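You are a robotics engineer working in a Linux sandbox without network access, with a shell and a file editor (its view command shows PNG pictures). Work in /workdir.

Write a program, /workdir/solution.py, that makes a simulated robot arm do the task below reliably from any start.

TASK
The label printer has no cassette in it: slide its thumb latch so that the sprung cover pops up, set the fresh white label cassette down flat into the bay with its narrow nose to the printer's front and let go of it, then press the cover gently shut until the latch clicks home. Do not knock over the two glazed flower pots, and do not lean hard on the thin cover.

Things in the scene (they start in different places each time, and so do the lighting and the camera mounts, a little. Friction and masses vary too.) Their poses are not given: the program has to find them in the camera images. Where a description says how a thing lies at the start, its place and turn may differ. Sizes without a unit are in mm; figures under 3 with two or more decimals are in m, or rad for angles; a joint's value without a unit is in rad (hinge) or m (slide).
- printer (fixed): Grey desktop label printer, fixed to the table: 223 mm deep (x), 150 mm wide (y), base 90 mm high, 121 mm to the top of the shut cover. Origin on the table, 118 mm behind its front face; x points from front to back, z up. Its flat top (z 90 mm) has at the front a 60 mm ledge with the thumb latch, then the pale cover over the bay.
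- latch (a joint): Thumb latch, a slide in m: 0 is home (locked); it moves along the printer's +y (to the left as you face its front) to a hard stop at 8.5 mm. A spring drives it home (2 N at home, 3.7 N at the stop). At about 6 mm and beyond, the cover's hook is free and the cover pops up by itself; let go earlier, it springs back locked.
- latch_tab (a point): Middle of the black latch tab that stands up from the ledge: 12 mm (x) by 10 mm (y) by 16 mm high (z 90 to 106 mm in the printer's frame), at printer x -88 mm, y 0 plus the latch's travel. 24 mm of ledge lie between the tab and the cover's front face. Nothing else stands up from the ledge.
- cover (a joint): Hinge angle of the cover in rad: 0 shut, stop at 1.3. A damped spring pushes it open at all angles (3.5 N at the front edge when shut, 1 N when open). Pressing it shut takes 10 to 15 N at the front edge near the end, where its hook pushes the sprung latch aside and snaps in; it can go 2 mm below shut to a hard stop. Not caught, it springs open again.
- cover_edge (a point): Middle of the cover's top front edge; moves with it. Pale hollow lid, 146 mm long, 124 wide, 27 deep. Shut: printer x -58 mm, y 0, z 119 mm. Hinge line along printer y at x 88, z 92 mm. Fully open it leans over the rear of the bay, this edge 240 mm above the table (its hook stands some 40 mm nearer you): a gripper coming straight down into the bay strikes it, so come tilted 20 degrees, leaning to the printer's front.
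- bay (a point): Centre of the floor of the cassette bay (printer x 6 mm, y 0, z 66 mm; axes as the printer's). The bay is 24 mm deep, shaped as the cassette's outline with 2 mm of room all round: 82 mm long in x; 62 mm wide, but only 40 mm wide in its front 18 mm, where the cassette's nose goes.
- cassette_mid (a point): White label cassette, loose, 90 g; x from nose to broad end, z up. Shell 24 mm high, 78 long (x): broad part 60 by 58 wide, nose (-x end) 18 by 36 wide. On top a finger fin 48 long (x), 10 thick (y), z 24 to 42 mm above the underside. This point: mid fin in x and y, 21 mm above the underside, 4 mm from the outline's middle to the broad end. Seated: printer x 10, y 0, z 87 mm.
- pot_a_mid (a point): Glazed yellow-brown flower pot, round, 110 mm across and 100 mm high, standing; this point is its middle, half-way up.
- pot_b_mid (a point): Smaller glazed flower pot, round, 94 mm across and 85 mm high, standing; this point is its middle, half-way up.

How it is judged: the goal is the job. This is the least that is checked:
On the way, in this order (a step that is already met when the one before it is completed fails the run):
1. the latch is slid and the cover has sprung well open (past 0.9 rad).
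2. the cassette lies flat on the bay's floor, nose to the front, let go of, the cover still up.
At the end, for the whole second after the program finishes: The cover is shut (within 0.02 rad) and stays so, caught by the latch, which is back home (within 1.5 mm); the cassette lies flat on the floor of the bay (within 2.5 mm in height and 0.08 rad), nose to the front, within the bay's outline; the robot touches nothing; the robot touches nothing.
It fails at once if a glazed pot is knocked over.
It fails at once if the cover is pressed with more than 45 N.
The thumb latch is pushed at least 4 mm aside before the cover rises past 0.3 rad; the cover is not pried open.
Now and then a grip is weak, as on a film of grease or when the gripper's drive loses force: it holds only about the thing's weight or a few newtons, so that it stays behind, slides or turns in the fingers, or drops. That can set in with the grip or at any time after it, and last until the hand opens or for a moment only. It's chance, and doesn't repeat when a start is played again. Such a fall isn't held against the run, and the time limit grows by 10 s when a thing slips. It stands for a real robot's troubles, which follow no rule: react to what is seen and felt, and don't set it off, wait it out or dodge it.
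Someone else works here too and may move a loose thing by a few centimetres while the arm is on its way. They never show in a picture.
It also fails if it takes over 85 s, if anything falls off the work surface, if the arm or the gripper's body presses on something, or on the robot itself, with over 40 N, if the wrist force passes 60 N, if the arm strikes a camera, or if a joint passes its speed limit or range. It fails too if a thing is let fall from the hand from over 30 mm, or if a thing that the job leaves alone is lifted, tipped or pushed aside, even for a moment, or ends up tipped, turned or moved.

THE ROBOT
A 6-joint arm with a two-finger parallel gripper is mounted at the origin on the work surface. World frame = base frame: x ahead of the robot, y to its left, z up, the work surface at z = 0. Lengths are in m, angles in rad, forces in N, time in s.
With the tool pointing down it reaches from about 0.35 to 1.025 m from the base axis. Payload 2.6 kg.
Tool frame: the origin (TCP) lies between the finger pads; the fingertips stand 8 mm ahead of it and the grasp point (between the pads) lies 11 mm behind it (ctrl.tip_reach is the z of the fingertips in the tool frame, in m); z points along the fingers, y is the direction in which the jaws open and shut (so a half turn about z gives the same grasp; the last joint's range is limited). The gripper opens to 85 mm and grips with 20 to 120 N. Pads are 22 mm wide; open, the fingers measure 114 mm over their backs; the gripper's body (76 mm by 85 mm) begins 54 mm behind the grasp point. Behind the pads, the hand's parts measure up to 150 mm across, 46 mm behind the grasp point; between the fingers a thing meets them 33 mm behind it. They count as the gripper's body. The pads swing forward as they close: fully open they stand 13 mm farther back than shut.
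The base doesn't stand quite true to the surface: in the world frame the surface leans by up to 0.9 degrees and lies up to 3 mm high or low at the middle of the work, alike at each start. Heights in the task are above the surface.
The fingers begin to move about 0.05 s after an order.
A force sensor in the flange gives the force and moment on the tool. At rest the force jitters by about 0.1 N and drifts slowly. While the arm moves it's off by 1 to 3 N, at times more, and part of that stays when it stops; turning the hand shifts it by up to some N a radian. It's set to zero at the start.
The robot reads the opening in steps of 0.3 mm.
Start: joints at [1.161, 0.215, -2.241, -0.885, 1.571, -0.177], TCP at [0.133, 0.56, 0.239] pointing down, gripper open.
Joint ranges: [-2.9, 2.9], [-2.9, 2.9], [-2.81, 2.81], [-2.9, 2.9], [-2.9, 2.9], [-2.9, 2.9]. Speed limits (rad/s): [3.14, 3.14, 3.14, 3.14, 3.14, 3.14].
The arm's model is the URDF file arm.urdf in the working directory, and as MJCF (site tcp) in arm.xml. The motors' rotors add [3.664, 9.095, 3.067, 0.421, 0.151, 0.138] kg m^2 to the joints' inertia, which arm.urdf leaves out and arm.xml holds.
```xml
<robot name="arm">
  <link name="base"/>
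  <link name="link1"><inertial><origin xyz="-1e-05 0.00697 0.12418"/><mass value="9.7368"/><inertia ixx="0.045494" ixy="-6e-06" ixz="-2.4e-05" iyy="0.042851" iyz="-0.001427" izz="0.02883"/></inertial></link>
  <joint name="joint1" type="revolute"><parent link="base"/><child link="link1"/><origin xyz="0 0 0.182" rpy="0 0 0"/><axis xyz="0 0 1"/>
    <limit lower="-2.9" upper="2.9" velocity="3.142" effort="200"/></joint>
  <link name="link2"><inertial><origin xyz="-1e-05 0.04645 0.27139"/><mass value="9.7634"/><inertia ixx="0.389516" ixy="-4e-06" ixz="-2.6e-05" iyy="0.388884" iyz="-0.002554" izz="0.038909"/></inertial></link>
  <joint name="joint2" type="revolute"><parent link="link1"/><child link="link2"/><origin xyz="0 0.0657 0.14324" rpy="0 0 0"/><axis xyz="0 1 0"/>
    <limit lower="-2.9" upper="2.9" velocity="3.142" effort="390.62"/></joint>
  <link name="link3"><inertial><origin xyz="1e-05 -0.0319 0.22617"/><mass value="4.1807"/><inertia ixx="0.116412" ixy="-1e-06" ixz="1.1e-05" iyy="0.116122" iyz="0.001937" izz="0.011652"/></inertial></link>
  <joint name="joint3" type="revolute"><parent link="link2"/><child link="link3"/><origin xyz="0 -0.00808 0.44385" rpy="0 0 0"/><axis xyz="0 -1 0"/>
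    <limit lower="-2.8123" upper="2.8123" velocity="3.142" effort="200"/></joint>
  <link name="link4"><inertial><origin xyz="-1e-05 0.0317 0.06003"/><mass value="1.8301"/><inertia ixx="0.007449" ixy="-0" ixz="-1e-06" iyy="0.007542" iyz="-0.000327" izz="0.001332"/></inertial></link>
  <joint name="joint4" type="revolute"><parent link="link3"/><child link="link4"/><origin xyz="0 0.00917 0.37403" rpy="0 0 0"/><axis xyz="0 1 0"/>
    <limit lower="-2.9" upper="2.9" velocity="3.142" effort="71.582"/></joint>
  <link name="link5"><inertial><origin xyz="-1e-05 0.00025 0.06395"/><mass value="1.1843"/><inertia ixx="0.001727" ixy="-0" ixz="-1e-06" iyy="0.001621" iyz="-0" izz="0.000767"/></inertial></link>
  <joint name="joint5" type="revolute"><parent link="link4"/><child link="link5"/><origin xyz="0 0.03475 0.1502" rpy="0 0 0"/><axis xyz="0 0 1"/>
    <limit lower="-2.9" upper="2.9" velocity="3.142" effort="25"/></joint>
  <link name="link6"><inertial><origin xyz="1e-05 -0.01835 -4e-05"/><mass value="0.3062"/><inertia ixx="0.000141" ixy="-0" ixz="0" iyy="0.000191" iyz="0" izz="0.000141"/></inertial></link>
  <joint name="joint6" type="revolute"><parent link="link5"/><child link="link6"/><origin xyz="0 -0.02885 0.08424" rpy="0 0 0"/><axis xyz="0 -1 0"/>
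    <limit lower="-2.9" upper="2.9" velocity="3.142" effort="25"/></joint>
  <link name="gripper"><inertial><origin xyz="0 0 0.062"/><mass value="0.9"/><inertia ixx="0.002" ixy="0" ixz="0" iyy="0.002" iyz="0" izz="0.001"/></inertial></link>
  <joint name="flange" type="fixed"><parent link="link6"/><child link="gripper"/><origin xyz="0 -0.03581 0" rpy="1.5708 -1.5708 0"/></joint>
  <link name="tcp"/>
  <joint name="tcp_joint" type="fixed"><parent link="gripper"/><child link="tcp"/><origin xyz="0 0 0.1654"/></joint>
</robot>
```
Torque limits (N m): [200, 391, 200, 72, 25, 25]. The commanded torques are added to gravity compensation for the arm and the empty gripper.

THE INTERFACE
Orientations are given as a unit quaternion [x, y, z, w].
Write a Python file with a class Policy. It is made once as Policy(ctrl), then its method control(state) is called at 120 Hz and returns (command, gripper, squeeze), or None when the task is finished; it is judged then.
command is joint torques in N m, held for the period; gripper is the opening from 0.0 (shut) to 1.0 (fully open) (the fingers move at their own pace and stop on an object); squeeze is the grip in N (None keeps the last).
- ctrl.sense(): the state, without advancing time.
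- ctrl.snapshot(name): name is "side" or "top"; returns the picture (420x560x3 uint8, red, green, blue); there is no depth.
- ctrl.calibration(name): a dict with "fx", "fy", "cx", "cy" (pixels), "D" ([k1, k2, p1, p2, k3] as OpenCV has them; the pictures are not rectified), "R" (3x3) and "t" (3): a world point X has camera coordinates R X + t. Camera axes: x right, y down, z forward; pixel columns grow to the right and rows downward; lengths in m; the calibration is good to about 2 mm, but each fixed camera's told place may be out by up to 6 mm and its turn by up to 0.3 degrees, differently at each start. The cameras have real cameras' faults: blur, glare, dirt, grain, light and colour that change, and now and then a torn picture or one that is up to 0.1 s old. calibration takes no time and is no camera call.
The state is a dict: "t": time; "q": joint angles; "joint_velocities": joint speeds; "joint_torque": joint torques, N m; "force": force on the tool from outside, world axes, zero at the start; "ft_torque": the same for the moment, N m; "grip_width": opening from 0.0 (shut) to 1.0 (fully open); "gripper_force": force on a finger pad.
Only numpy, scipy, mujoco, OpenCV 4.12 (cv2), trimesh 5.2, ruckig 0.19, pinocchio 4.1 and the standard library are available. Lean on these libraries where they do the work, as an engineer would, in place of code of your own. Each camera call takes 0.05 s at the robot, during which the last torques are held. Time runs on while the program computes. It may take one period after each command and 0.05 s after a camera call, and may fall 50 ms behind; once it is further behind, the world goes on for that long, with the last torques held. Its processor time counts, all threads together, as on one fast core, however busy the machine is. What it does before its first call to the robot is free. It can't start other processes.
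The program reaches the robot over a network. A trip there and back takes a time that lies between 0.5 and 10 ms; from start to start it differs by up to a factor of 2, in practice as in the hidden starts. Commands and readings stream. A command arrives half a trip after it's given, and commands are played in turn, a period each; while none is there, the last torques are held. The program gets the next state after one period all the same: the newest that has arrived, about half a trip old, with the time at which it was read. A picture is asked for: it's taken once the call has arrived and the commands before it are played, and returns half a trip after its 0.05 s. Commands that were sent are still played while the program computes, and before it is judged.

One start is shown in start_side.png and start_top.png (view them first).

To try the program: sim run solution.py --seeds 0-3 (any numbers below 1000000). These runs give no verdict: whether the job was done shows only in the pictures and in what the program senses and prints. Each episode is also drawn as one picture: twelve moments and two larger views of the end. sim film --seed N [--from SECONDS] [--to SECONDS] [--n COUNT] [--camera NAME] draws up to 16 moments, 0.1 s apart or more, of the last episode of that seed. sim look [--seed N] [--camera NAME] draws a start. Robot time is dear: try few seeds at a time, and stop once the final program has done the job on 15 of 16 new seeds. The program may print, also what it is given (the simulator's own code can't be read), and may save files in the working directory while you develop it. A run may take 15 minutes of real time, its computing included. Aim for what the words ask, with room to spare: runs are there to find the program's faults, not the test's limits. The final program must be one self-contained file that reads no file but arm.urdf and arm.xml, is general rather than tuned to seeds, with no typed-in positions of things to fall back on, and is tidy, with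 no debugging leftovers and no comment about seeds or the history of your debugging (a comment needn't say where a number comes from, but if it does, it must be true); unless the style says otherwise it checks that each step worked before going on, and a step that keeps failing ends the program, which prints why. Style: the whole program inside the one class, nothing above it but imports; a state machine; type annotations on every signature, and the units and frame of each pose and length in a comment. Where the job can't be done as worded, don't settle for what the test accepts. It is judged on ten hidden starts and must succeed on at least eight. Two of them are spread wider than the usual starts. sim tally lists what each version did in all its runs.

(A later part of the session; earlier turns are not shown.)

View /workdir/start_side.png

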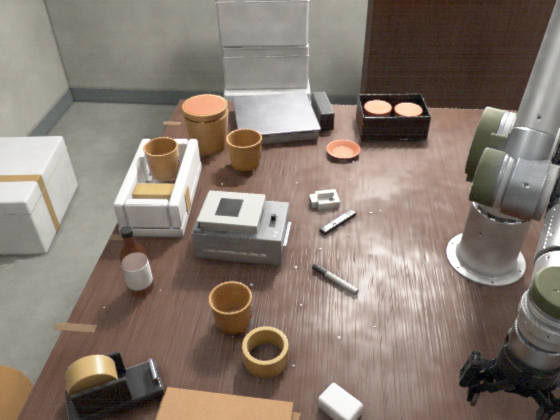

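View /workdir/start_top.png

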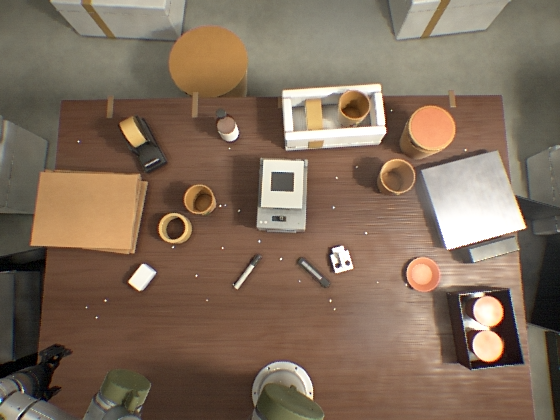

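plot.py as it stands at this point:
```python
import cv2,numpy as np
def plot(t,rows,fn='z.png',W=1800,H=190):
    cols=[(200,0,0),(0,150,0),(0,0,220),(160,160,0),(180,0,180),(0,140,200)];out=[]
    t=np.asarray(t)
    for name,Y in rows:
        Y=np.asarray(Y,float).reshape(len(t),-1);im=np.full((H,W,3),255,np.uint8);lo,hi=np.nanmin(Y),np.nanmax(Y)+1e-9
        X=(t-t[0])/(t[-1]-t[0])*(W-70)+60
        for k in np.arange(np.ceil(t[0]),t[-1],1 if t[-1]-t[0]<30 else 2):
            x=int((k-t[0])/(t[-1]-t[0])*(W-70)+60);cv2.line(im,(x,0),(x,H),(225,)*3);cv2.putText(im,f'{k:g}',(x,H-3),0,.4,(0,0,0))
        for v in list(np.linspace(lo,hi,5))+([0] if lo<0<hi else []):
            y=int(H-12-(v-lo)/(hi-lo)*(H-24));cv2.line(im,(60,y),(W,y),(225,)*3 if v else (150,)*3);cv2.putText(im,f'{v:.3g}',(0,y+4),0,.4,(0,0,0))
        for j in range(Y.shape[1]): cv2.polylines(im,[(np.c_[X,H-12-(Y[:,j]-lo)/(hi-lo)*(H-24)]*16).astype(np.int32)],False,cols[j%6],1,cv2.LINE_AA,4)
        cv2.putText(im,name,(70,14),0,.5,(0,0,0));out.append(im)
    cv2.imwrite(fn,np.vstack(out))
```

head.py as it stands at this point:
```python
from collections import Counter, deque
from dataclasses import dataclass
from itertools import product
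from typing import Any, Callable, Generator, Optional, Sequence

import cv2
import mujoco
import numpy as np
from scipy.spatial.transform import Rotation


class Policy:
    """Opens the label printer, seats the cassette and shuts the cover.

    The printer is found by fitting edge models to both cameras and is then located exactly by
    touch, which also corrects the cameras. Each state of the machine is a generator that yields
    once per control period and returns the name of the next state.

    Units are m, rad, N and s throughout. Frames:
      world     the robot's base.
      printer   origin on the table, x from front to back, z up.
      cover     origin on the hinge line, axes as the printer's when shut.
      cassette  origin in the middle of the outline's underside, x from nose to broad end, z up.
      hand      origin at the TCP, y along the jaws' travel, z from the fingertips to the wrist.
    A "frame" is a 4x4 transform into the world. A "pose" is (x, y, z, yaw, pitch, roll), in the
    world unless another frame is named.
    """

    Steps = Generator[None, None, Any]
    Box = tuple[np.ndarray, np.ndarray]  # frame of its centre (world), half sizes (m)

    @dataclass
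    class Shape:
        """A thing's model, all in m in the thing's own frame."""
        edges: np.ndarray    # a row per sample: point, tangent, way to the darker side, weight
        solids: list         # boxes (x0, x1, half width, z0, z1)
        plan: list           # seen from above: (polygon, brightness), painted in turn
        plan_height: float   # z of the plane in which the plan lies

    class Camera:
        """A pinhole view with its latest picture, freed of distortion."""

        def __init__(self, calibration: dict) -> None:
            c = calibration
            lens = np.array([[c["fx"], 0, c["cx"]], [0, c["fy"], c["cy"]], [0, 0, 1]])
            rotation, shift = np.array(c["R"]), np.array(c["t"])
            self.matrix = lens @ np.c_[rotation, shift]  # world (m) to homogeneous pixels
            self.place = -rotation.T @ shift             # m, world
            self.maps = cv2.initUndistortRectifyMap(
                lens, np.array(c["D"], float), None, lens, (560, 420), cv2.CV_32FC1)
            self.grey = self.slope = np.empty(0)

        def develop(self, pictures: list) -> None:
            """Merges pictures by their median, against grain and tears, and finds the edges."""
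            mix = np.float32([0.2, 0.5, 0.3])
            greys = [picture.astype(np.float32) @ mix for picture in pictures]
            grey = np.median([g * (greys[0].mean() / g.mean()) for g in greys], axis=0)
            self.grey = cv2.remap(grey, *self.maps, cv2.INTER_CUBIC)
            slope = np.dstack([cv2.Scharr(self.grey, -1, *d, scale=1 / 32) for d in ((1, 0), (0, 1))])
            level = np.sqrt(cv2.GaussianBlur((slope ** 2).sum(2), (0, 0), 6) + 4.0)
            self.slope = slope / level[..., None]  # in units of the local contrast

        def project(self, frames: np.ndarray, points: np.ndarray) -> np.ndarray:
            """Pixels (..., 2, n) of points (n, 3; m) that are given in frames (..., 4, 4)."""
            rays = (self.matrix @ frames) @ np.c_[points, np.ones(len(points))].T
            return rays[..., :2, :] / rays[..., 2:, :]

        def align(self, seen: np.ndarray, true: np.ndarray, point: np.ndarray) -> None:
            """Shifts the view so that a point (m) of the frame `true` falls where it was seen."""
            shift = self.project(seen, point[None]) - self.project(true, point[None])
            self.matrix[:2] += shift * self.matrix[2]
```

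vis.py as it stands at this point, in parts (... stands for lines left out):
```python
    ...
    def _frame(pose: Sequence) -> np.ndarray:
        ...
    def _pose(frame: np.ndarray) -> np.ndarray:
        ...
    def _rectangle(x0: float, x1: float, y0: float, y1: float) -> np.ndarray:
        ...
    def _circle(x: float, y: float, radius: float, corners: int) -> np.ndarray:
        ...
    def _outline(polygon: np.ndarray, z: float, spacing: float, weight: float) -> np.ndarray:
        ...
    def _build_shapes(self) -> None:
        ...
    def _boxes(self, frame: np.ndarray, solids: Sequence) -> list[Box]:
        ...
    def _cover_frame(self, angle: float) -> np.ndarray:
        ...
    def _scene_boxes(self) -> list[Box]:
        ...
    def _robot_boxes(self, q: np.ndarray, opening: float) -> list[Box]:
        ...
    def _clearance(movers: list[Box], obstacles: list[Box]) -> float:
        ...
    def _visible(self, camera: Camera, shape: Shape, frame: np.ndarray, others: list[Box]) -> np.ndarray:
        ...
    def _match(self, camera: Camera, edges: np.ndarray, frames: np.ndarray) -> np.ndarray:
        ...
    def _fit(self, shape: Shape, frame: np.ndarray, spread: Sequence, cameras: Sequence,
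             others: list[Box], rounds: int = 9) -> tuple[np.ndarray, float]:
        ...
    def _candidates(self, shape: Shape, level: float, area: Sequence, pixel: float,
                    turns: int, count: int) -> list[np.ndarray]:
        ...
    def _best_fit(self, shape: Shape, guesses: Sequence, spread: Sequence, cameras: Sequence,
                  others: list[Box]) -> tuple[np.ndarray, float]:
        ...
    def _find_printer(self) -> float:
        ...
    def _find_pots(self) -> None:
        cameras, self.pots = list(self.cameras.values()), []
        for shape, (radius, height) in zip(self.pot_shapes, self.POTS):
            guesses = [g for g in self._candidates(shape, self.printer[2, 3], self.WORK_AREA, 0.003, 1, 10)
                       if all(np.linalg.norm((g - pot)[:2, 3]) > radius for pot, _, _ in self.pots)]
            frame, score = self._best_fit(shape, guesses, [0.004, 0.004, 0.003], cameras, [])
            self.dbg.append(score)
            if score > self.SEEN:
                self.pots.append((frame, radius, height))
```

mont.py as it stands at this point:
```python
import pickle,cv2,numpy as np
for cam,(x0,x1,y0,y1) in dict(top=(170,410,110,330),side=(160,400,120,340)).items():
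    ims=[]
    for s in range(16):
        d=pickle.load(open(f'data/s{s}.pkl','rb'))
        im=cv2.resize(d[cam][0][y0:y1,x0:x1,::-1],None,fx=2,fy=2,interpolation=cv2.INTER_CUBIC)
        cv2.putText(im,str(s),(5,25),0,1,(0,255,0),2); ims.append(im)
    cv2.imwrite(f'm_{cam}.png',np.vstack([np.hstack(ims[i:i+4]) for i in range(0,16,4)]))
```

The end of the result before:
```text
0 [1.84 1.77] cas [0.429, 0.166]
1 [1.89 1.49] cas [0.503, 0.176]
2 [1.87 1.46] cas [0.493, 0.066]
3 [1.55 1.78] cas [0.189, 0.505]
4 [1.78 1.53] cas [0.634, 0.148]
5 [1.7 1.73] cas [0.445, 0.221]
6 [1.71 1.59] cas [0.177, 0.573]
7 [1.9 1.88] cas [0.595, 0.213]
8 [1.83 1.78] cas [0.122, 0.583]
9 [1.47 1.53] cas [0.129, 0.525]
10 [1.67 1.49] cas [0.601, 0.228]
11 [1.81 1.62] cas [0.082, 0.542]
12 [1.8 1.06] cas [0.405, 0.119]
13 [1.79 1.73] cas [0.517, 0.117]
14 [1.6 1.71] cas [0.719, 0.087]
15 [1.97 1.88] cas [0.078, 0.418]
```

```bash
cd /workdir; python - <<'E'
s=open('head.py').read()
s=s.replace("from scipy.spatial","from scipy.interpolate import CubicSpline\nfrom scipy.spatial")
s=s.replace('''    @dataclass
''','''    # The things (m).
    DECK = 0.090                                    # z of the flat top, printer frame
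    BASE_SOLID = (-0.118, 0.105, 0.075, 0.0, 0.090)  # printer frame, as in Shape.solids
    HINGE = np.array([0.088, 0.0, 0.092])           # printer frame
    COVER_FRONT = -0.058                            # x of the shut cover's front, printer frame
    COVER_OPEN = 1.3                                # rad
    TAB_AT_STOP = 0.0035                            # y of the slid tab's pushed face, printer frame
    BAY = np.array([0.006, 0.0, 0.066])             # a seated cassette's origin, printer frame
    LANDMARK = np.array([0.0, 0.0, 0.105])          # where the cameras are aligned, printer frame
    SHELL = 0.024                                   # z of the shell's top, cassette frame
    FIN_MIDDLE = 0.004                              # x, cassette frame
    POTS = ((0.055, 0.100), (0.047, 0.085))         # radius and height

    # The robot.
    PERIOD = 1 / 120
    STROKE = 0.085                                  # m, jaws fully open
    PAD = 0.011                                     # m, half a pad's width
    LINK_BOXES = (                                  # centre and half sizes (m), link frames
        ("link6", (0.0, 0.015, 0.0), (0.045, 0.065, 0.045)),
        ("link5", (0.0, 0.0, 0.030), (0.045, 0.045, 0.090)),
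        ("link4", (0.0, 0.035, 0.050), (0.050, 0.050, 0.100)),
        ("link3", (0.0, -0.035, 0.185), (0.055, 0.060, 0.240)),
        ("link2", (0.0, 0.050, 0.220), (0.070, 0.070, 0.290)))
    STIFFNESS = np.array([1700.0, 4050.0, 1800.0, 390.0, 150.0, 125.0])  # N m / rad
    DAMPING = np.array([205.0, 495.0, 200.0, 33.0, 11.0, 9.0])           # N m s / rad
    DRY_FRICTION = np.array([8.3, 21.5, 9.3, 3.95, 1.19, 1.06])          # N m
    VISCOUS_FRICTION = np.array([4.0, 12.0, 4.6, 1.0, 0.5, 0.4])         # N m s / rad
    TORQUE_LIMIT = np.array([200.0, 391.0, 200.0, 72.0, 25.0, 25.0])     # N m

    # The job.
    WORK_AREA = (0.20, 0.90, -0.60, 0.60)           # x and y range that is searched, m, world
    TRAVEL_HEIGHT = 0.160                           # m, TCP above the table: clears pots and tab
    OVER_COVER = 0.285                              # m, TCP above the table: clears the open cover
    TAB_OPENING, FIN_OPENING = 0.050, 0.032         # m between the pads
    TILTS = np.radians([20, 16, 12])                # the hand's lean to the nose, best first
    SQUEEZE = 60.0                                  # N
    SEEN = 0.85                                     # edge contrast from which a fit counts
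    TRIES = 4

    class Setback(Exception):
        """A step did not work; the text says why."""

    @dataclass
''')
s=s.replace('''                 ''','''                 ''')
open('head.py','w').write(s)
v=open('vis.py').read().replace("            self.dbg.append(score)\n","")
open('vis.py','w').write(v)
E
cat > main.py <<'E'
    def __init__(self, ctrl: Any) -> None:
        cv2.setNumThreads(1)
        self.ctrl = ctrl
        self.model = mujoco.MjModel.from_xml_path("arm.xml")
        self.data = mujoco.MjData(self.model)
        self.random = np.random.default_rng(0)
        self._build_shapes()
        self.cameras = {name: self.Camera(ctrl.calibration(name)) for name in ("top", "side")}

        self.printer = self.cassette = np.eye(4)    # frames as last found
        self.pots: list = []                        # frame, radius (m), height (m)
        self.grasp = np.eye(4)                      # planned hand frame in the cassette frame
        self.put_down: Optional[np.ndarray] = None  # cassette frame, if it must be turned first
        self.held: Optional[np.ndarray] = None      # cassette frame in the hand frame, while held
        self.ledge_pitch = 0.0                      # rad, of the hand at the latch

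        self.sensed: dict = {}
        self.wrenches: deque = deque(maxlen=12)     # force (N) and moment (N m), world axes
        self.zero = np.zeros(6)
        self.target = np.zeros((3, 6))              # joint angles, speeds and accelerations
        self.friction = 0.9 * self.DRY_FRICTION
        self.trim = np.zeros(6)
        self.parked = True
        self.opening = self.STROKE                  # m, as ordered

        # State: what it does, and the state that follows a setback in it.
        self.states: dict[str, tuple[Callable, str]] = {
            "survey": (self._survey, "survey"),
            "touch printer": (self._touch_printer, "touch printer"),
            "unlatch": (self._unlatch, "unlatch"),
            "find cassette": (self._find_cassette, "find cassette"),
            "pick": (self._pick, "let go"),
            "turn cassette": (self._turn_cassette, "let go"),
            "carry": (self._carry, "let go"),
            "insert": (self._insert, "let go"),
            "let go": (self._let_go, "let go"),
            "shut cover": (self._shut_cover, "shut cover"),
        }
        self.setbacks: Counter = Counter()
        self.state = "survey"
        self.steps = self._survey()

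    def control(self, state: dict) -> Optional[tuple[np.ndarray, float, float]]:
        self.sensed = state
        self.wrenches.append(np.r_[state["force"], state["ft_torque"]])
        try:
            next(self.steps)
        except StopIteration as finished:
            if finished.value == "done":
                print("Done: the cassette is in the bay and the cover is latched.")
                return None
            self._enter(finished.value)
        except self.Setback as setback:
            self.setbacks[self.state] += 1
            if self.setbacks[self.state] >= self.TRIES:
                print(f"Giving up: '{self.state}' failed {self.TRIES} times, last because {setback}.")
                return None
            print(f"'{self.state}' failed at {state['t']:.1f} s because {setback}.")
            self._halt()
            self._enter(self.states[self.state][1])
        return self._servo(), self.opening / self.STROKE, self.SQUEEZE

    def _enter(self, state: str) -> None:
        self.state, self.steps = state, self.states[state][0]()

    # ------------------------------------------------------------------ states

    def _survey(self) -> Steps:
        """Finds the printer, the pots and the cassette while the arm is out of the way."""
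        self._halt()
        yield from self._look(pictures=5)
        if self._find_printer() < self.SEEN:
            raise self.Setback("the printer is not to be seen")
        self._find_pots()
        if not self._locate_cassette():
            raise self.Setback("the cassette is not to be seen")
        return "touch printer"

    def _touch_printer(self) -> Steps:
        """Feels for the ledge and the cover's front, the fingers either side of the tab."""
        for self.ledge_pitch in np.radians([0, 3, 6, 9]):
            if all(self._solve(self._at_ledge(-0.100, 0, z)) is not None for z in (-0.005, 0.020)):
                break
        self.opening = self.TAB_OPENING
        yield from self._travel(self._at_ledge(-0.091, 0, 0.045), [self._at_ledge(-0.091, 0, 0.012)])
        touched = yield from self._feel(self._at_ledge(-0.091, 0, -0.014), 0.015, 3.0)
        if touched is None:
            raise self.Setback("the ledge was not felt")
        self._shift_printer([0, 0, touched[2, 3] - self._at_ledge(-0.091, 0, 0)[2, 3]])

        yield from self._move(self._at_ledge(-0.086, 0, 0.004))
        touched = yield from self._feel(self._at_ledge(-0.052, 0, 0.004), 0.015, 3.0)
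        if touched is None:
            raise self.Setback("the cover's front was not felt")
        x, _, z = self._in_printer(touched)[:3]
        pad_edge = x + self.PAD / np.cos(self.ledge_pitch) + (0.119 - z) * np.tan(self.ledge_pitch)
        self._shift_printer([pad_edge - self.COVER_FRONT, 0, 0])
        yield from self._move(self._at_ledge(-0.094, 0.006, 0.004))
        return "unlatch"

    def _unlatch(self) -> Steps:
        """Slides the tab to its stop, which also tells where the printer is sideways."""
        if self.setbacks["unlatch"]:
            self.opening = self.TAB_OPENING
            yield from self._travel(self._at_ledge(-0.094, 0, 0.045), [self._at_ledge(-0.094, 0, 0.004)])
        touched = yield from self._feel(self._at_ledge(-0.094, 0.045, 0.004), 0.015, 8.0)
        if touched is None:
            raise self.Setback("the latch's stop was not felt")
        pad_face = self._in_printer(touched)[1] - self._width() / 2
        yield from self._wait(0.4)
        self._shift_printer([0, pad_face - self.TAB_AT_STOP, 0])
        yield from self._move(self._at_ledge(-0.096, 0.012, 0.004), self._at_ledge(-0.096, 0.012, 0.050))
        for _ in range(3):
            if (yield from self._see_cover()) > 1.1:
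                return "find cassette"
        raise self.Setback("the cover did not spring open")

    def _find_cassette(self) -> Steps:
        """Looks at the cassette again from close by: it may have been moved, dropped or seated."""
        yield from self._park()
        self.opening = self.FIN_OPENING
        yield from self._travel(self._lookout(0.025 + 0.06 * self.setbacks["find cassette"]))
        yield from self._look()
        if not self._locate_cassette():
            raise self.Setback("the cassette is not to be seen")
        if self._is_seated():
            return "shut cover"
        self._find_pots()
        self._plan_grasp()
        return "pick"

    def _pick(self) -> Steps:
        """Feels for the shell's top with the fingertips, grips the fin and lifts."""
        grasp = self.cassette @ self.grasp
        yield from self._travel(self._hover(grasp), [self._raised(grasp, 0.030)])
        touched = yield from self._feel(self._raised(grasp, 0.004), 0.035, 4.0)
        if touched is None:
            touched = yield from self._feel(self._raised(grasp, -0.012), 0.012, 2.5)
        if touched is None or (touched - grasp)[2, 3] > 0.008:
            raise self.Setback("the fingers did not land on the shell")
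        grasp = self._raised(grasp, (touched - grasp)[2, 3] + 0.0025)
        yield from self._move(grasp)
        self.opening = 0.0
        yield from self._wait(0.55)
        if not 0.007 < self._width() < 0.013:
            raise self.Setback(f"the jaws closed on {1000 * self._width():.0f} mm, not on the fin")
        self.held = np.linalg.inv(self.grasp)
        self.cassette = grasp @ self.held
        yield from self._move(self._raised(grasp, 0.020), speed=0.1)
        return "carry" if self.put_down is None else "turn cassette"

    def _turn_cassette(self) -> Steps:
        """Turns the cassette on the spot, so that it can be gripped as the bay needs."""
        yield from self._move(self._raised(self.put_down @ self.grasp, 0.020))
        self.cassette = self.put_down
        return "let go"

    def _carry(self) -> Steps:
        """Brings the cassette over the bay and looks at how it sits in the fingers."""
        yield from self._park()
        yield from self._travel(self._hover(self._over_bay(0.030)), [self._over_bay(0.030)])
        yield from self._look(["side"])
        expected = self._hand() @ self.held
        side, others = [self.cameras["side"]], self._occluders()
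        seen, score = self._best_fit(self.cassette_shape, [expected] * 3,
                                     [0.006, 0, 0.003, 0, 0.08, 0], side, others)
        self.cassette = expected
        if score < self.SEEN:
            raise self.Setback("the cassette is not where the hand should hold it")
        x, _, z, _, pitch, _ = self._pose(np.linalg.inv(expected) @ seen)
        self.dbg('inhand', x, z, pitch, score)
        slipped = abs(z) > 0.003 or abs(pitch) > 0.05
        self.held = self.held @ self._frame([x, 0, z, 0, pitch] if slipped else [x, 0, 0])
        if not self._is_free(self._over_bay(0.030)):
            raise self.Setback("the cassette has turned too far in the fingers")
        return "insert"

    def _insert(self) -> Steps:
        """Lowers the cassette; where it meets the rim, moves it away from that side and tries on."""
        aside = np.zeros(2)  # m, printer frame
        for _ in range(6):
            yield from self._move(self._over_bay(0.028, aside))
            touched = yield from self._feel(self._over_bay(-0.006, aside), 0.018, 4.0)
            if touched is None:
                raise self.Setback("the bay's floor was not felt")
            self.cassette = touched @ self.held
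            self.dbg('insert', self._in_printer(self.cassette)[:3] - self.BAY, self._support())
            if self._in_printer(self.cassette)[2] < self.BAY[2] + 0.004:
                yield from self._release()
                return "find cassette"
            support = self._support() / [0.039, 0.029]
            aside -= 0.002 * support / np.abs(support).max()
        raise self.Setback("the cassette does not go into the bay")

    def _let_go(self) -> Steps:
        """Lowers whatever is in the hand until it rests, then opens and withdraws."""
        if self.held is not None:
            below = self._raised(self._goal(), -0.015 - self._height(self._goal() @ self.held))
            if (yield from self._feel(below, 0.025, 3.0)) is None:
                raise self.Setback("nothing was felt under the cassette")
            self.cassette = self._hand() @ self.held
        yield from self._release()
        return "find cassette"

    def _shut_cover(self) -> Steps:
        """Leads the cover down from behind, presses it home and checks that it stays."""
        yield from self._park()
        self.opening = 0.0
        behind = self._on_cover(self.COVER_OPEN + 0.14)
        yield from self._travel(self._raised(behind, self.OVER_COVER - self._height(behind)), [behind])
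        yield from self._tare()
        arc = [self._on_cover(a) for a in np.linspace(self.COVER_OPEN + 0.14, 0.12, 12)[1:]]
        yield from self._follow([self._through(arc)], speed=0.09, limit=15.0)
        touched = yield from self._feel(self._on_cover(-0.04), 0.010, 24.0, tare=False)
        self.dbg('press', None if touched is None else self._in_printer(touched)[:3])
        yield from self._wait(0.2)
        yield from self._move(self._on_cover(0.12), speed=0.05)
        yield from self._move(self._raised(self._goal(), 0.05))
        if (yield from self._see_cover()) > 0.05:
            raise self.Setback("the latch did not catch the cover")
        return "done"

    # ------------------------------------------------------------------ places for the hand

    def _in_printer(self, frame: np.ndarray) -> np.ndarray:
        """Pose, in the printer frame, of a world frame; angles within half a turn of zero."""
        local = np.linalg.inv(self.printer) @ frame
        return np.r_[local[:3, 3], Rotation.from_matrix(local[:3, :3]).as_euler("ZYX")]

    def _height(self, frame: np.ndarray) -> float:
        """Height (m) above the table."""
        return frame[2, 3] - self.printer[2, 3]

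    def _raised(self, frame: np.ndarray, rise: float) -> np.ndarray:
        """The frame, `rise` m higher in the world."""
        return self._frame([0, 0, rise]) @ frame

    def _tip_drop(self, pitch: float, opening: float) -> float:
        """How far (m) the fingers' lowest corner is below the TCP, the jaws `opening` m apart."""
        reach = self.ctrl.tip_reach - 0.013 * (opening / self.STROKE) ** 3
        return reach * np.cos(pitch) + self.PAD * abs(np.sin(pitch))

    def _at_ledge(self, x: float, y: float, gap: float) -> np.ndarray:
        """Hand frame at (x, y) (m, printer frame) with the fingertips `gap` m above the ledge."""
        z = self.DECK + gap + self._tip_drop(self.ledge_pitch, self.TAB_OPENING)
        return self.printer @ self._frame([x, y, z, 0, self.ledge_pitch])

    def _over_bay(self, gap: float, aside: Sequence = (0.0, 0.0)) -> np.ndarray:
        """Hand frame with the cassette `gap` m above the bay's floor and `aside` (m, printer frame)."""
        return self.printer @ self._frame(self.BAY + [*aside, gap]) @ np.linalg.inv(self.held)

    def _on_cover(self, angle: float) -> np.ndarray:
        """Upright hand frame whose shut fingertips lie on the cover, 16 mm from its front edge."""
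        spot = self._cover_frame(angle) @ [-0.130, 0, 0.027, 1]  # m, world
        return self._frame([*spot[:3], self._pose(self.printer)[3]]) @ self._frame(
            [self.PAD, 0, self.ctrl.tip_reach])

    def _hover(self, frame: np.ndarray) -> np.ndarray:
        """The hand frame at travel height, set more upright if that is out of reach."""
        pose = self._pose(self._raised(frame, max(0.0, self.TRAVEL_HEIGHT - self._height(frame))))
        for lean, rise in ((1, 0), (0.5, 0), (0, 0), (0, 0.04), (0, 0.08)):
            hover = self._raised(self._frame(pose * [1, 1, 1, 1, lean, lean]), rise)
            if self._solve(hover) is not None:
                return hover
        raise self.Setback("there is no room for the arm above the place")

    def _is_free(self, frame: np.ndarray) -> bool:
        """Whether the arm reaches the hand frame and all but its fingers keeps clear of things."""
        q = self._solve(frame)
        return q is not None and self._clearance(
            self._robot_boxes(q, self.FIN_OPENING)[1:], self._scene_boxes()) > 0.006

    def _grasp_on(self, tilt: float, flip: float = 0.0) -> np.ndarray:
        """Hand frame on the fin, in the cassette frame, the fingertips 2.5 mm above the shell."""
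        z = self.SHELL + 0.0025 + self._tip_drop(tilt, self.FIN_OPENING)
        return self._frame([self.FIN_MIDDLE, 0, z, flip, -tilt])

    def _grasp_for_bay(self, cassette: np.ndarray) -> Optional[np.ndarray]:
        """A grasp that is free both at the cassette frame and in the bay."""
        bay = self.printer @ self._frame(self.BAY)
        for grasp in map(self._grasp_on, self.TILTS):
            if all(self._is_free(self._raised(place @ grasp, rise))
                   for place, rise in product((cassette, bay), (0.0, 0.030))):
                return grasp
        return None

    def _plan_grasp(self) -> None:
        """Chooses a grasp for the bay or, failing that, an upright one and a turn that allows one."""
        self.put_down, grasp = None, self._grasp_for_bay(self.cassette)
        if grasp is not None:
            self.grasp = grasp
            return
        for turn, flip in product(np.radians([45, -45, 90, -90, 135, -135]), (0.0, np.pi)):
            self.grasp, self.put_down = self._grasp_on(0.0, flip), self.cassette @ self._frame([0, 0, 0, turn])
            way = [self.cassette @ self._frame([0, 0, 0, part]) @ self.grasp for part in np.linspace(0, turn, 10)]
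            if all(map(self._is_free, way)) and self._grasp_for_bay(self.put_down) is not None:
                return
        raise self.Setback("the hand has no room to grip the cassette")

    def _lookout(self, margin: float) -> np.ndarray:
        """A hand frame near the cassette at which the arm, grown by `margin` m, does not hide it."""
        grasp = self._pose(self.cassette @ self._grasp_on(self.TILTS[0]))
        bearing = np.arctan2(grasp[1], grasp[0])
        yaw = np.clip(grasp[3] - bearing, -2.3, 2.3)
        best, least = self._goal(), np.inf
        for aside, outward in product((0.07, -0.07, 0.13, -0.13, 0.2, -0.2, 0.35, -0.35), (0.0, -0.06)):
            if abs(aside) - outward > least:
                continue
            radius = max(np.hypot(*grasp[:2]) + outward, 0.43)
            turned = bearing + aside / radius
            frame = self._frame([radius * np.cos(turned), radius * np.sin(turned),
                                 self.printer[2, 3] + self.TRAVEL_HEIGHT, turned + yaw])
            q = self._solve(frame)
            if q is None:
                continue
            arm = self._robot_boxes(q, self.FIN_OPENING)
            if self._clearance(arm, self._scene_boxes()) < 0.025:
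                continue
            arm = [(box, half + margin) for box, half in arm]
            hidden = [1 - self._visible(c, self.cassette_shape, self.cassette, arm).sum()
                      / self._visible(c, self.cassette_shape, self.cassette, []).sum().clip(1)
                      for c in self.cameras.values()]
            cost = abs(aside) - outward + hidden[0] + 0.3 * hidden[1]
            if cost < least:
                best, least = frame, cost
        return best

    # ------------------------------------------------------------------ checks

    def _look(self, names: Sequence = ("top", "side"), pictures: int = 3) -> Steps:
        yield from self._park()
        for name in names:
            self.cameras[name].develop([self.ctrl.snapshot(name) for _ in range(pictures)])

    def _occluders(self) -> list[Box]:
        """What may hide the cassette. The printer counts up to the bay's floor only."""
        scene = self._scene_boxes()[1:] + self._boxes(self.printer, [(*self.BASE_SOLID[:4], self.BAY[2])])
        return scene + self._robot_boxes(self.sensed["q"], self._width())

    def _shift_printer(self, shift: Sequence) -> None:
        """Corrects the printer frame by `shift` (m, printer frame), and all that was seen with it."""
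        self.dbg('shift', shift)
        true = self.printer @ self._frame(shift)
        for camera in self.cameras.values():
            camera.align(self.printer, true, self.LANDMARK)
        move = true @ np.linalg.inv(self.printer)
        self.printer, self.cassette = true, move @ self.cassette
        self.pots = [(move @ frame, radius, height) for frame, radius, height in self.pots]

    def _locate_cassette(self) -> bool:
        """Searches the table and the printer's top for the cassette."""
        shape, cameras, others = self.cassette_shape, list(self.cameras.values()), self._occluders()
        x, y, table = self.printer[:3, 3]
        guesses = self._candidates(shape, table, self.WORK_AREA, 0.003, 24, 5)
        guesses += self._candidates(shape, table + self.DECK, (x - 0.14, x + 0.1, y - 0.1, y + 0.1), 0.003, 24, 2)
        guesses += [self.cassette, self.printer @ self._frame(self.BAY)]
        frame, score = self._best_fit(shape, guesses, [0.003, 0.003, 0.003, 0.08], cameras, others)
        self.dbg('cassette', self._pose(frame), self._in_printer(frame), score)
        if score > self.SEEN:
            self.cassette = frame
        return score > self.SEEN

    def _is_seated(self) -> bool:
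        pose = self._in_printer(self.cassette)
        return bool(np.all(np.abs(pose[:3] - self.BAY) < 0.005) and np.all(np.abs(pose[3:]) < 0.1))

    def _see_cover(self) -> Steps:
        """Returns the hinge angle (rad) that best explains the side picture."""
        yield from self._look(["side"])
        side, shape = self.cameras["side"], self.cover_shape
        others = self._robot_boxes(self.sensed["q"], self._width())
        angles, scores = np.linspace(0, self.COVER_OPEN, 53), []
        for frame in map(self._cover_frame, angles):
            edges = shape.edges[self._visible(side, shape, frame, others)]
            scores.append(self._match(side, edges, frame[None])[0] if len(edges) else 0.0)
        self.dbg('cover', angles[np.argmax(scores)], np.round(scores)[[0,1,2,4,20,40,48,50,51,52]])
        return float(angles[np.argmax(scores)])

    def _support(self) -> np.ndarray:
        """Where (x, y in m, cassette frame) the felt force acts on the cassette's underside."""
        wrench, hand = self._wrench(), self._hand()
        cassette = hand @ self.held
        flange = hand[:3, 3] + 0.1654 * hand[:3, 2]  # m, world
        moment = wrench[3:] + np.cross(flange - cassette[:3, 3], wrench[:3])
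        moment, force = moment @ cassette[:3, :3], wrench[:3] @ cassette[:3, :3]
        return np.array([-moment[1], moment[0]]) / max(force[2], 1.0)

    def _width(self) -> float:
        """Measured gap between the pads (m)."""
        return self.sensed["grip_width"] * self.STROKE

    def _wrench(self) -> np.ndarray:
        return np.mean(list(self.wrenches)[-2:], axis=0) - self.zero

    def _tare(self) -> Steps:
        yield from self._wait(0.15)
        self.zero = np.mean(self.wrenches, axis=0)

E
cat > mot.py <<'E'
    # ------------------------------------------------------------------ motion

    def _kinematics(self, q: np.ndarray) -> tuple[np.ndarray, np.ndarray]:
        """The hand frame and its Jacobian (world axes) at joint angles q."""
        self.data.qpos[:] = q
        mujoco.mj_kinematics(self.model, self.data)
        mujoco.mj_comPos(self.model, self.data)
        site, frame, jacobian = self.data.site("tcp"), np.eye(4), np.zeros((6, 6))
        mujoco.mj_jacSite(self.model, self.data, jacobian[:3], jacobian[3:], site.id)
        frame[:3, :3], frame[:3, 3] = site.xmat.reshape(3, 3) * [1, -1, -1], site.xpos
        return frame, jacobian

    def _hand(self) -> np.ndarray:
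        """The hand frame as measured."""
        return self._kinematics(self.sensed["q"])[0]

    def _goal(self) -> np.ndarray:
        """The hand frame as ordered."""
        return self._kinematics(self.target[0])[0]

    def _solve(self, frame: np.ndarray) -> Optional[np.ndarray]:
        """Joint angles for a hand frame, elbow up; None if out of range or too near the base."""
        bearing = np.arctan2(frame[1, 3], frame[0, 3]) - 0.2
        turn = (bearing - np.arctan2(frame[1, 0], frame[0, 0]) + np.pi) % (2 * np.pi) - np.pi
        q = np.array([bearing, 0.1, -2.2, -0.75, np.pi / 2, turn])
        for _ in range(30):
            hand, jacobian = self._kinematics(q)
            twist = cv2.Rodrigues(frame[:3, :3] @ hand[:3, :3].T)[0].ravel()
            error = np.r_[frame[:3, 3] - hand[:3, 3], twist]
            if np.abs(error).max() < 1e-6:
                wrist = self.data.body("link4").xpos  # m, world
                in_range = np.all(np.abs(q) < self.model.jnt_range[:, 1] - 0.03) and q[2] < 0
                return q if in_range and (np.hypot(*wrist[:2]) > 0.15 or wrist[2] > 0.42) else None
            step = np.linalg.solve(jacobian.T @ jacobian + 1e-7 * np.eye(6), jacobian.T @ error)
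            q = q + step * min(1.0, 0.4 / np.abs(step).max())
        return None

    def _through(self, frames: Sequence, start: Optional[np.ndarray] = None) -> np.ndarray:
        """A leg: joint angles from `start` (else the present order) through the hand frames."""
        leg = [self.target[0] if start is None else start, *map(self._solve, frames)]
        if any(q is None for q in leg) or np.abs(np.diff(leg, axis=0)).max() > 1.5:
            raise self.Setback("the way is out of the arm's reach")
        return np.array(leg)

    def _lines(self, frames: Sequence, start: np.ndarray) -> list[np.ndarray]:
        """Legs that take the hand in straight lines from joint angles `start` to each frame."""
        legs = []
        for frame in frames:
            first = self._pose(self._kinematics(start)[0])
            change = self._pose(frame) - first
            change[3] = (change[3] + np.pi) % (2 * np.pi) - np.pi
            legs.append(self._through(self._frame(first + np.outer([0.25, 0.5, 0.75, 1], change)), start))
            start = legs[-1][-1]
        return legs

    def _room(self, q: np.ndarray, scene: list[Box]) -> float:
        """Clearance (m) of the hand, the wrist and what is held."""
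        movers = self._robot_boxes(q, max(self.opening, 0.010))[:5]
        if self.held is not None:
            movers += self._boxes(self._kinematics(q)[0] @ self.held, self.cassette_shape.solids[:2])
        return self._clearance(movers, scene)

    def _route(self, start: np.ndarray, end: np.ndarray) -> list[np.ndarray]:
        """The shortest of a few joint-space routes that keeps clear of the cover and the pots."""
        scene = self._scene_boxes()
        needed = min(0.020, self._room(start, scene) - 0.005, self._room(end, scene) - 0.005)
        detours = []
        for q in (start, end):
            frame = self._kinematics(q)[0]
            shifts = [(-0.06, 0, 0), (-0.02, 0.10, 0), (-0.02, -0.10, 0), (0, 0, 0.04),
                      (-0.02, 0, self.OVER_COVER + 0.04 - self._height(frame))]  # m, printer frame
            vias = [self._solve(self._frame(self.printer[:3, :3] @ s) @ frame) for s in shifts]
            detours.append([[]] + [[via] for via in vias if via is not None])
        routes = [np.array([start, *a, *b, end]) for a, b in product(*detours)]
        lengths = [np.linalg.norm(np.diff(r, axis=0)[:, :4], axis=1).sum() + 0.1 * len(r) for r in routes]
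        for index in np.argsort(lengths):
            legs = [routes[index][i:i + 2] for i in range(len(routes[index]) - 1)]
            if all(self._room(q, scene) > needed for a, b in legs
                   for q in np.linspace(a, b, 4 + int(12 * np.abs(b - a)[:5].max()))[1:]):
                return legs
        raise self.Setback("no clear way was found")

    def _travel(self, hover: np.ndarray, descent: Sequence = ()) -> Steps:
        """Rises to travel height, goes round the things to a hand frame, then straight on."""
        yield from self._park()
        end = self._solve(hover)
        if end is None:
            raise self.Setback("the place is out of the arm's reach")
        legs = []
        if self._height(self._goal()) < self.TRAVEL_HEIGHT - 0.020:
            legs += self._lines([self._hover(self._goal())], self.target[0])
        legs += self._route(legs[-1][-1] if legs else self.target[0], end)
        yield from self._follow(legs + self._lines(descent, end))

    def _move(self, *frames: np.ndarray, speed: float = 0.25) -> Steps:
        """Straight lines to the hand frames, at a mean `speed` of at most that many m/s."""
        yield from self._follow(self._lines(frames, self.target[0]), speed)

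    def _length(self, leg: np.ndarray) -> float:
        """Length (m) of the TCP's way along a leg."""
        points = [self._kinematics(q)[0][:3, 3] for q in leg]
        return float(np.linalg.norm(np.diff(points, axis=0), axis=1).sum())

    def _follow(self, legs: Sequence, speed: float = 0.3, limit: float = 18.0) -> Steps:
        """Runs the legs with minimum jerk, a little overlapped; stops at a bump of `limit` N."""
        plan, begin, last = [], 0.0, 0.0
        for leg in legs:
            length, turn = self._length(leg), np.abs(leg[-1] - leg[0]).max()
            duration = max(0.25, length / speed, np.sqrt(4.0 * length), turn / 1.1, np.sqrt(0.9 * turn))
            begin += last - 0.25 * min(last, duration)
            plan.append((CubicSpline(np.linspace(0, 1, len(leg)), leg - leg[0]), begin, duration))
            last = duration
        start, quiet = self.target[0].copy(), np.linalg.norm(self._wrench()[:3])
        for time in np.arange(self.PERIOD, begin + last + self.PERIOD, self.PERIOD):
            self.target, self.parked = np.array([start, np.zeros(6), np.zeros(6)]), False
            for spline, since, duration in plan:
                u = min(max((time - since) / duration, 0.0), 1.0)
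                s = u ** 3 * (10 - 15 * u + 6 * u * u)
                rate, gain = 30 * (u - u * u) ** 2 / duration, 60 * (u - u * u) * (1 - 2 * u) / duration ** 2
                slope = spline(s, 1)
                self.target += [spline(s), slope * rate, slope * gain + spline(s, 2) * rate ** 2]
            yield from self._tick()
            if np.linalg.norm(self._wrench()[:3]) > limit + quiet:
                raise self.Setback("the hand bumped into something")

    def _feel(self, frame: np.ndarray, speed: float, force: float, tare: bool = True) -> Steps:
        """Creeps towards a hand frame at `speed` m/s until `force` N oppose it.

        Returns the hand frame at the touch, or None if there was none.
        """
        leg = self._lines([frame], self.target[0])[0]
        spline, length = CubicSpline(np.linspace(0, 1, len(leg)), leg), self._length(leg)
        direction = (frame - self._goal())[:3, 3] / length
        if tare:
            yield from self._tare()
        s, rate = 0.0, 0.0
        while s < 1:
            gain = (speed / length - rate) / 0.07
            rate += gain * self.PERIOD
            s += rate * self.PERIOD
            self.target, self.parked = np.array([spline(s), spline(s, 1) * rate, spline(s, 1) * gain]), False
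            yield from self._tick()
            felt = self._wrench()[:3]
            if -felt @ direction > force or np.linalg.norm(felt) > force + 10:
                self._halt()
                return self._hand()
        self._halt()
        return None

    def _release(self) -> Steps:
        """Opens the jaws and draws the fingers up off the fin."""
        self.held, self.opening = None, self.FIN_OPENING
        yield from self._wait(0.35)
        if self._height(self._goal()) < self.TRAVEL_HEIGHT - 0.030:
            yield from self._move(self._raised(self._goal(), 0.025))

    def _tick(self) -> Steps:
        """Lets one period pass, watching that what is held is still between the pads."""
        yield
        if self.held is not None and self._width() < 0.006:
            self.cassette, self.held = self._hand() @ self.held, None
            raise self.Setback("the cassette slipped out of the fingers")

    def _wait(self, seconds: float) -> Steps:
        for _ in range(round(seconds / self.PERIOD)):
            yield from self._tick()

    def _halt(self) -> None:
        self.target = np.array([self.sensed["q"], np.zeros(6), np.zeros(6)])

    def _park(self) -> Steps:
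        """Leaves the resting arm to its joints' friction, so that it stays put without orders."""
        if not self.parked:
            yield from self._wait(0.1)
            self.parked = True
            yield from self._wait(0.025)

    def _servo(self) -> np.ndarray:
        """Joint torques (N m): PD, inertia, and a dry friction whose size is learnt while moving."""
        if self.parked:
            return np.zeros(6)
        q, speed, acceleration = self.target
        error = q - self.sensed["q"]
        sliding = np.tanh((speed + 8.0 * error) / 0.0007)
        drift = 2.0 * self.PERIOD * self.STIFFNESS * error
        self.friction = np.clip(self.friction + drift * sliding * np.tanh(np.abs(speed) / 0.003),
                                0.6 * self.DRY_FRICTION, 1.4 * self.DRY_FRICTION)
        self.trim = np.clip(self.trim * (1 - 2.0 * self.PERIOD) + drift,
                            -0.3 * self.DRY_FRICTION, 0.3 * self.DRY_FRICTION)
        self.data.qpos[:], self.data.qvel[:], self.data.qacc[:] = q, speed, acceleration
        mujoco.mj_inverse(self.model, self.data)
        torque = (self.data.qfrc_inverse + self.STIFFNESS * error + self.trim
                  + self.DAMPING * (speed - self.sensed["joint_velocities"])
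                  + self.friction * sliding + self.VISCOUS_FRICTION * speed)
        return np.clip(torque, -0.5 * self.TORQUE_LIMIT, 0.5 * self.TORQUE_LIMIT)
E
sed -i 's/^        self.data = mujoco.MjData(self.model)/        self.model.opt.gravity[:] = 0.0             # the robot compensates for gravity itself\n&/' main.py
cat > devtail.py <<'E'

import pickle as _pk, time as _tm
_Base = Policy
class _Ctl:
    def __init__(s,c,o): s.c=c; s.o=o; s.tip_reach=c.tip_reach
    def calibration(s,n): return s.c.calibration(n)
    def snapshot(s,n):
        im=s.c.snapshot(n); s.o.pics.append((s.o.sensed['t'],n,im,dict(q=s.o.sensed['q'],w=s.o._width(),printer=s.o.printer,cassette=s.o.cassette,held=s.o.held,pots=s.o.pots,mat=s.o.cameras[n].matrix.copy(),state=s.o.state))); return im
class Policy(_Base):
    def __init__(s,ctrl):
        s.log=[];s.pics=[];s.notes=[]
        super().__init__(_Ctl(ctrl,s)); s.cal={k:ctrl.calibration(k) for k in('top','side')}
    def dbg(s,tag,*a):
        s.notes.append((s.sensed['t'],tag,a))
        print(f"{s.sensed['t']:.1f} {tag}",*[None if x is None else np.round(x,4).tolist() for x in a])
    def _enter(s,st):
        print(f"{s.sensed['t']:.1f} -> {st}"); super()._enter(st)
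    def save(s):
        i=int(abs(s.cal['top']['t'][1])*1e7)%100000; print('id',i)
        _pk.dump(dict(log=s.log,pics=s.pics,notes=s.notes,cal=s.cal),open(f'/workdir/data/run_{i}.pkl','wb'))
    def control(s,st):
        try: r=super().control(st)
        except Exception: s.save(); raise
        s.log.append(dict(st,state=s.state,ref=s.target[0].copy(),fr=s.friction,zero=s.zero,printer=s.printer,tau=np.zeros(6) if r is None else r[0]))
        if r is None or st['t']>94 or (st['t']>83 and not hasattr(s,'sv')): s.sv=1; s.save()
        return r
E
cat > go.sh <<'E'
#!/bin/bash
cat head.py main.py vis.py mot.py devtail.py > dev.py
sim run dev.py --seeds $1 > out.txt; cat out.txt
awk '/^seed [0-9]+:/{s=$2; gsub(":","",s)} /^ +id /{print s,$2}' out.txt | while read s i; do mv data/run_$i.pkl data/r$s.pkl 2>/dev/null; done
E
chmod +x go.sh
cat > pl.py <<'E'
import pickle,sys,numpy as np
from plot import plot
exec(open('dev.py').read())
def mk(d):
    class C:
        tip_reach=.008
        def calibration(s,n): return d['cal'][n]
    return Policy(C())
if __name__=='__main__':
    d=pickle.load(open(f'data/r{sys.argv[1]}.pkl','rb'));p=mk(d);a,b=map(float,sys.argv[2:4])
    L=[l for l in d['log'] if a<=l['t']<=b];G={k:np.array([l[k] for l in L]) for k in L[0]};Pi=np.linalg.inv(d['log'][-1]['printer'])
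    X=np.array([(Pi@p._kinematics(q)[0])[:3,3] for q in G['q']])*1e3;R=np.array([(Pi@p._kinematics(q)[0])[:3,3] for q in G['ref']])*1e3
    plot(G['t'],[('xy',X[:,:2]),('z',X[:,2]),('err',R-X),('F',(G['force']-G['zero'][:,:3])@Pi[:3,:3].T),('M',(G['ft_torque']-G['zero'][:,3:])@Pi[:3,:3].T),('w',G['grip_width']*85),('gf',G['gripper_force']),('fr',G['fr']/p.DRY_FRICTION)])
E
cat head.py main.py vis.py mot.py devtail.py > dev.py
cat > dry.py <<'E'
# kinematic dry run of the planning on the captured starts
from pl import *
import time,io,contextlib
for s in range(16):
    d=pickle.load(open(f'data/s{s}.pkl','rb'));p=mk(d);p.dbg=lambda*a:0;p.sensed=d['st'][0];p._halt();p.wrenches.append(np.zeros(6))
    for k in p.cameras:p.cameras[k].develop(d[k][:3])
    p._find_printer();p._find_pots();p._locate_cassette();out=[]
    def go(g):
        t=time.time();next(g);t=time.time()-t;n=sum(1 for _ in g);p.parked=True;p.sensed=dict(p.sensed,q=p.target[0]);out.append((round(n/120,1),round(t,2)))
    try:
        for p.ledge_pitch in np.radians([0,3,6,9]):
            if all(p._solve(p._at_ledge(-0.100,0,z)) is not None for z in (-0.005,0.020)): break
        p.opening=.05;go(p._travel(p._at_ledge(-.091,0,.045),[p._at_ledge(-.091,0,.012)]));go(p._move(p._at_ledge(-.096,.012,.05)))
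        p.opening=.032;lo=p._lookout(.025);go(p._travel(lo));p._plan_grasp();g=p.cassette@p.grasp
        go(p._travel(p._hover(g),[p._raised(g,.03)]));p.held=np.linalg.inv(p.grasp);p.opening=0
        go(p._travel(p._hover(p._over_bay(.03)),[p._over_bay(.03)]));p.held=None;p.opening=.032;c=p.cassette;p.cassette=p.printer@p._frame(p.BAY)
        l2=p._lookout(.025);go(p._travel(l2));b=p._on_cover(1.44);go(p._travel(p._raised(b,p.OVER_COVER-p._height(b)),[b]))
        print(s,np.degrees(p.ledge_pitch).round(),np.degrees(p._pose(p.grasp)[4]).round(),p.put_down is not None,(lo-c)[:2,3].round(2),p._in_printer(l2)[:2].round(2),out)
    except p.Setback as e: print(s,'FAIL',e,out)
E
OMP_NUM_THREADS=1 python dry.py
```

```text
0 0.0 -20.0 False [-0.07 -0.11] [-0.01 -0.15] [(2.2, 0.02), (0.4, 0.0), (2.6, 0.01), (1.2, 0.01), (4.2, 0.28), (1.4, 0.02), (1.9, 0.03)]
1 0.0 -20.0 False [-0.07 -0.11] [-0.04 -0.14] [(2.5, 0.02), (0.4, 0.0), (1.3, 0.01), (1.3, 0.02), (1.8, 0.02), (1.0, 0.01), (1.9, 0.05)]
2 0.0 -20.0 False [-0.07 -0.11] [-0.05 -0.13] [(2.9, 0.02), (0.4, 0.0), (1.2, 0.01), (1.2, 0.01), (1.6, 0.02), (1.0, 0.01), (1.9, 0.05)]
3 0.0 -20.0 False [-0.07 -0.11] [-0.07 -0.13] [(2.4, 0.02), (0.4, 0.0), (1.3, 0.01), (1.3, 0.02), (1.8, 0.02), (1.1, 0.02), (1.9, 0.05)]
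4 0.0 -20.0 False [-0.1  -0.02] [ 0.06 -0.19] [(2.1, 0.02), (0.4, 0.0), (1.8, 0.02), (1.1, 0.01), (2.5, 0.16), (1.7, 0.07), (1.6, 0.02)]
5 0.0 -20.0 False [-0.13  0.07] [-0.04 -0.14] [(2.3, 0.02), (0.4, 0.0), (1.9, 0.01), (1.2, 0.01), (3.3, 0.05), (1.3, 0.02), (1.9, 0.04)]
6 0.0 -20.0 False [-0.09  0.02] [-0.06 -0.13] [(2.5, 0.02), (0.4, 0.0), (1.3, 0.01), (1.1, 0.01), (2.1, 0.02), (1.0, 0.01), (1.9, 0.03)]
7 0.0 -20.0 False [-0.08 -0.1 ] [ 0.07 -0.19] [(1.9, 0.01), (0.4, 0.0), (1.9, 0.01), (1.2, 0.01), (2.4, 0.06), (1.7, 0.06), (1.6, 0.02)]
8 0.0 -20.0 False [-0.13  0.08] [-0.08 -0.12] [(2.3, 0.02), (0.4, 0.0), (1.1, 0.01), (1.2, 0.01), (2.2, 0.03), (1.0, 0.01), (1.9, 0.04)]
9 0.0 -20.0 False [-0.14  0.06] [-0.03 -0.12] [(2.6, 0.02), (0.4, 0.0), (1.5, 0.01), (1.2, 0.01), (2.2, 0.04), (1.1, 0.01), (1.9, 0.04)]
10 0.0 -20.0 False [-0.08 -0.1 ] [-0.06 -0.13] [(2.8, 0.02), (0.4, 0.0), (1.1, 0.01), (1.4, 0.02), (1.7, 0.02), (1.0, 0.01), (1.9, 0.04)]
11 0.0 -20.0 False [-0.13  0.07] [-0.01 -0.15] [(2.3, 0.02), (0.4, 0.0), (1.4, 0.01), (1.2, 0.01), (3.2, 0.25), (1.5, 0.02), (1.9, 0.03)]
12 FAIL no clear way was found [(1.9, 0.02), (0.5, 0.0), (2.6, 0.1), (1.2, 0.01)]
13 0.0 -20.0 False [-0.09 -0.03] [-0.02 -0.15] [(2.2, 0.02), (0.4, 0.0), (1.7, 0.01), (1.1, 0.01), (2.8, 0.08), (1.5, 0.02), (1.9, 0.03)]
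14 0.0 -20.0 False [-0.14  0.05] [-0.08 -0.12] [(2.4, 0.02), (0.4, 0.0), (1.5, 0.01), (1.2, 0.01), (2.2, 0.05), (1.0, 0.01), (1.9, 0.04)]
15 0.0 -20.0 False [-0.12  0.1 ] [-0.03 -0.15] [(2.4, 0.02), (0.4, 0.0), (1.3, 0.01), (1.2, 0.01), (2.1, 0.02), (1.5, 0.02), (1.9, 0.04)]
```

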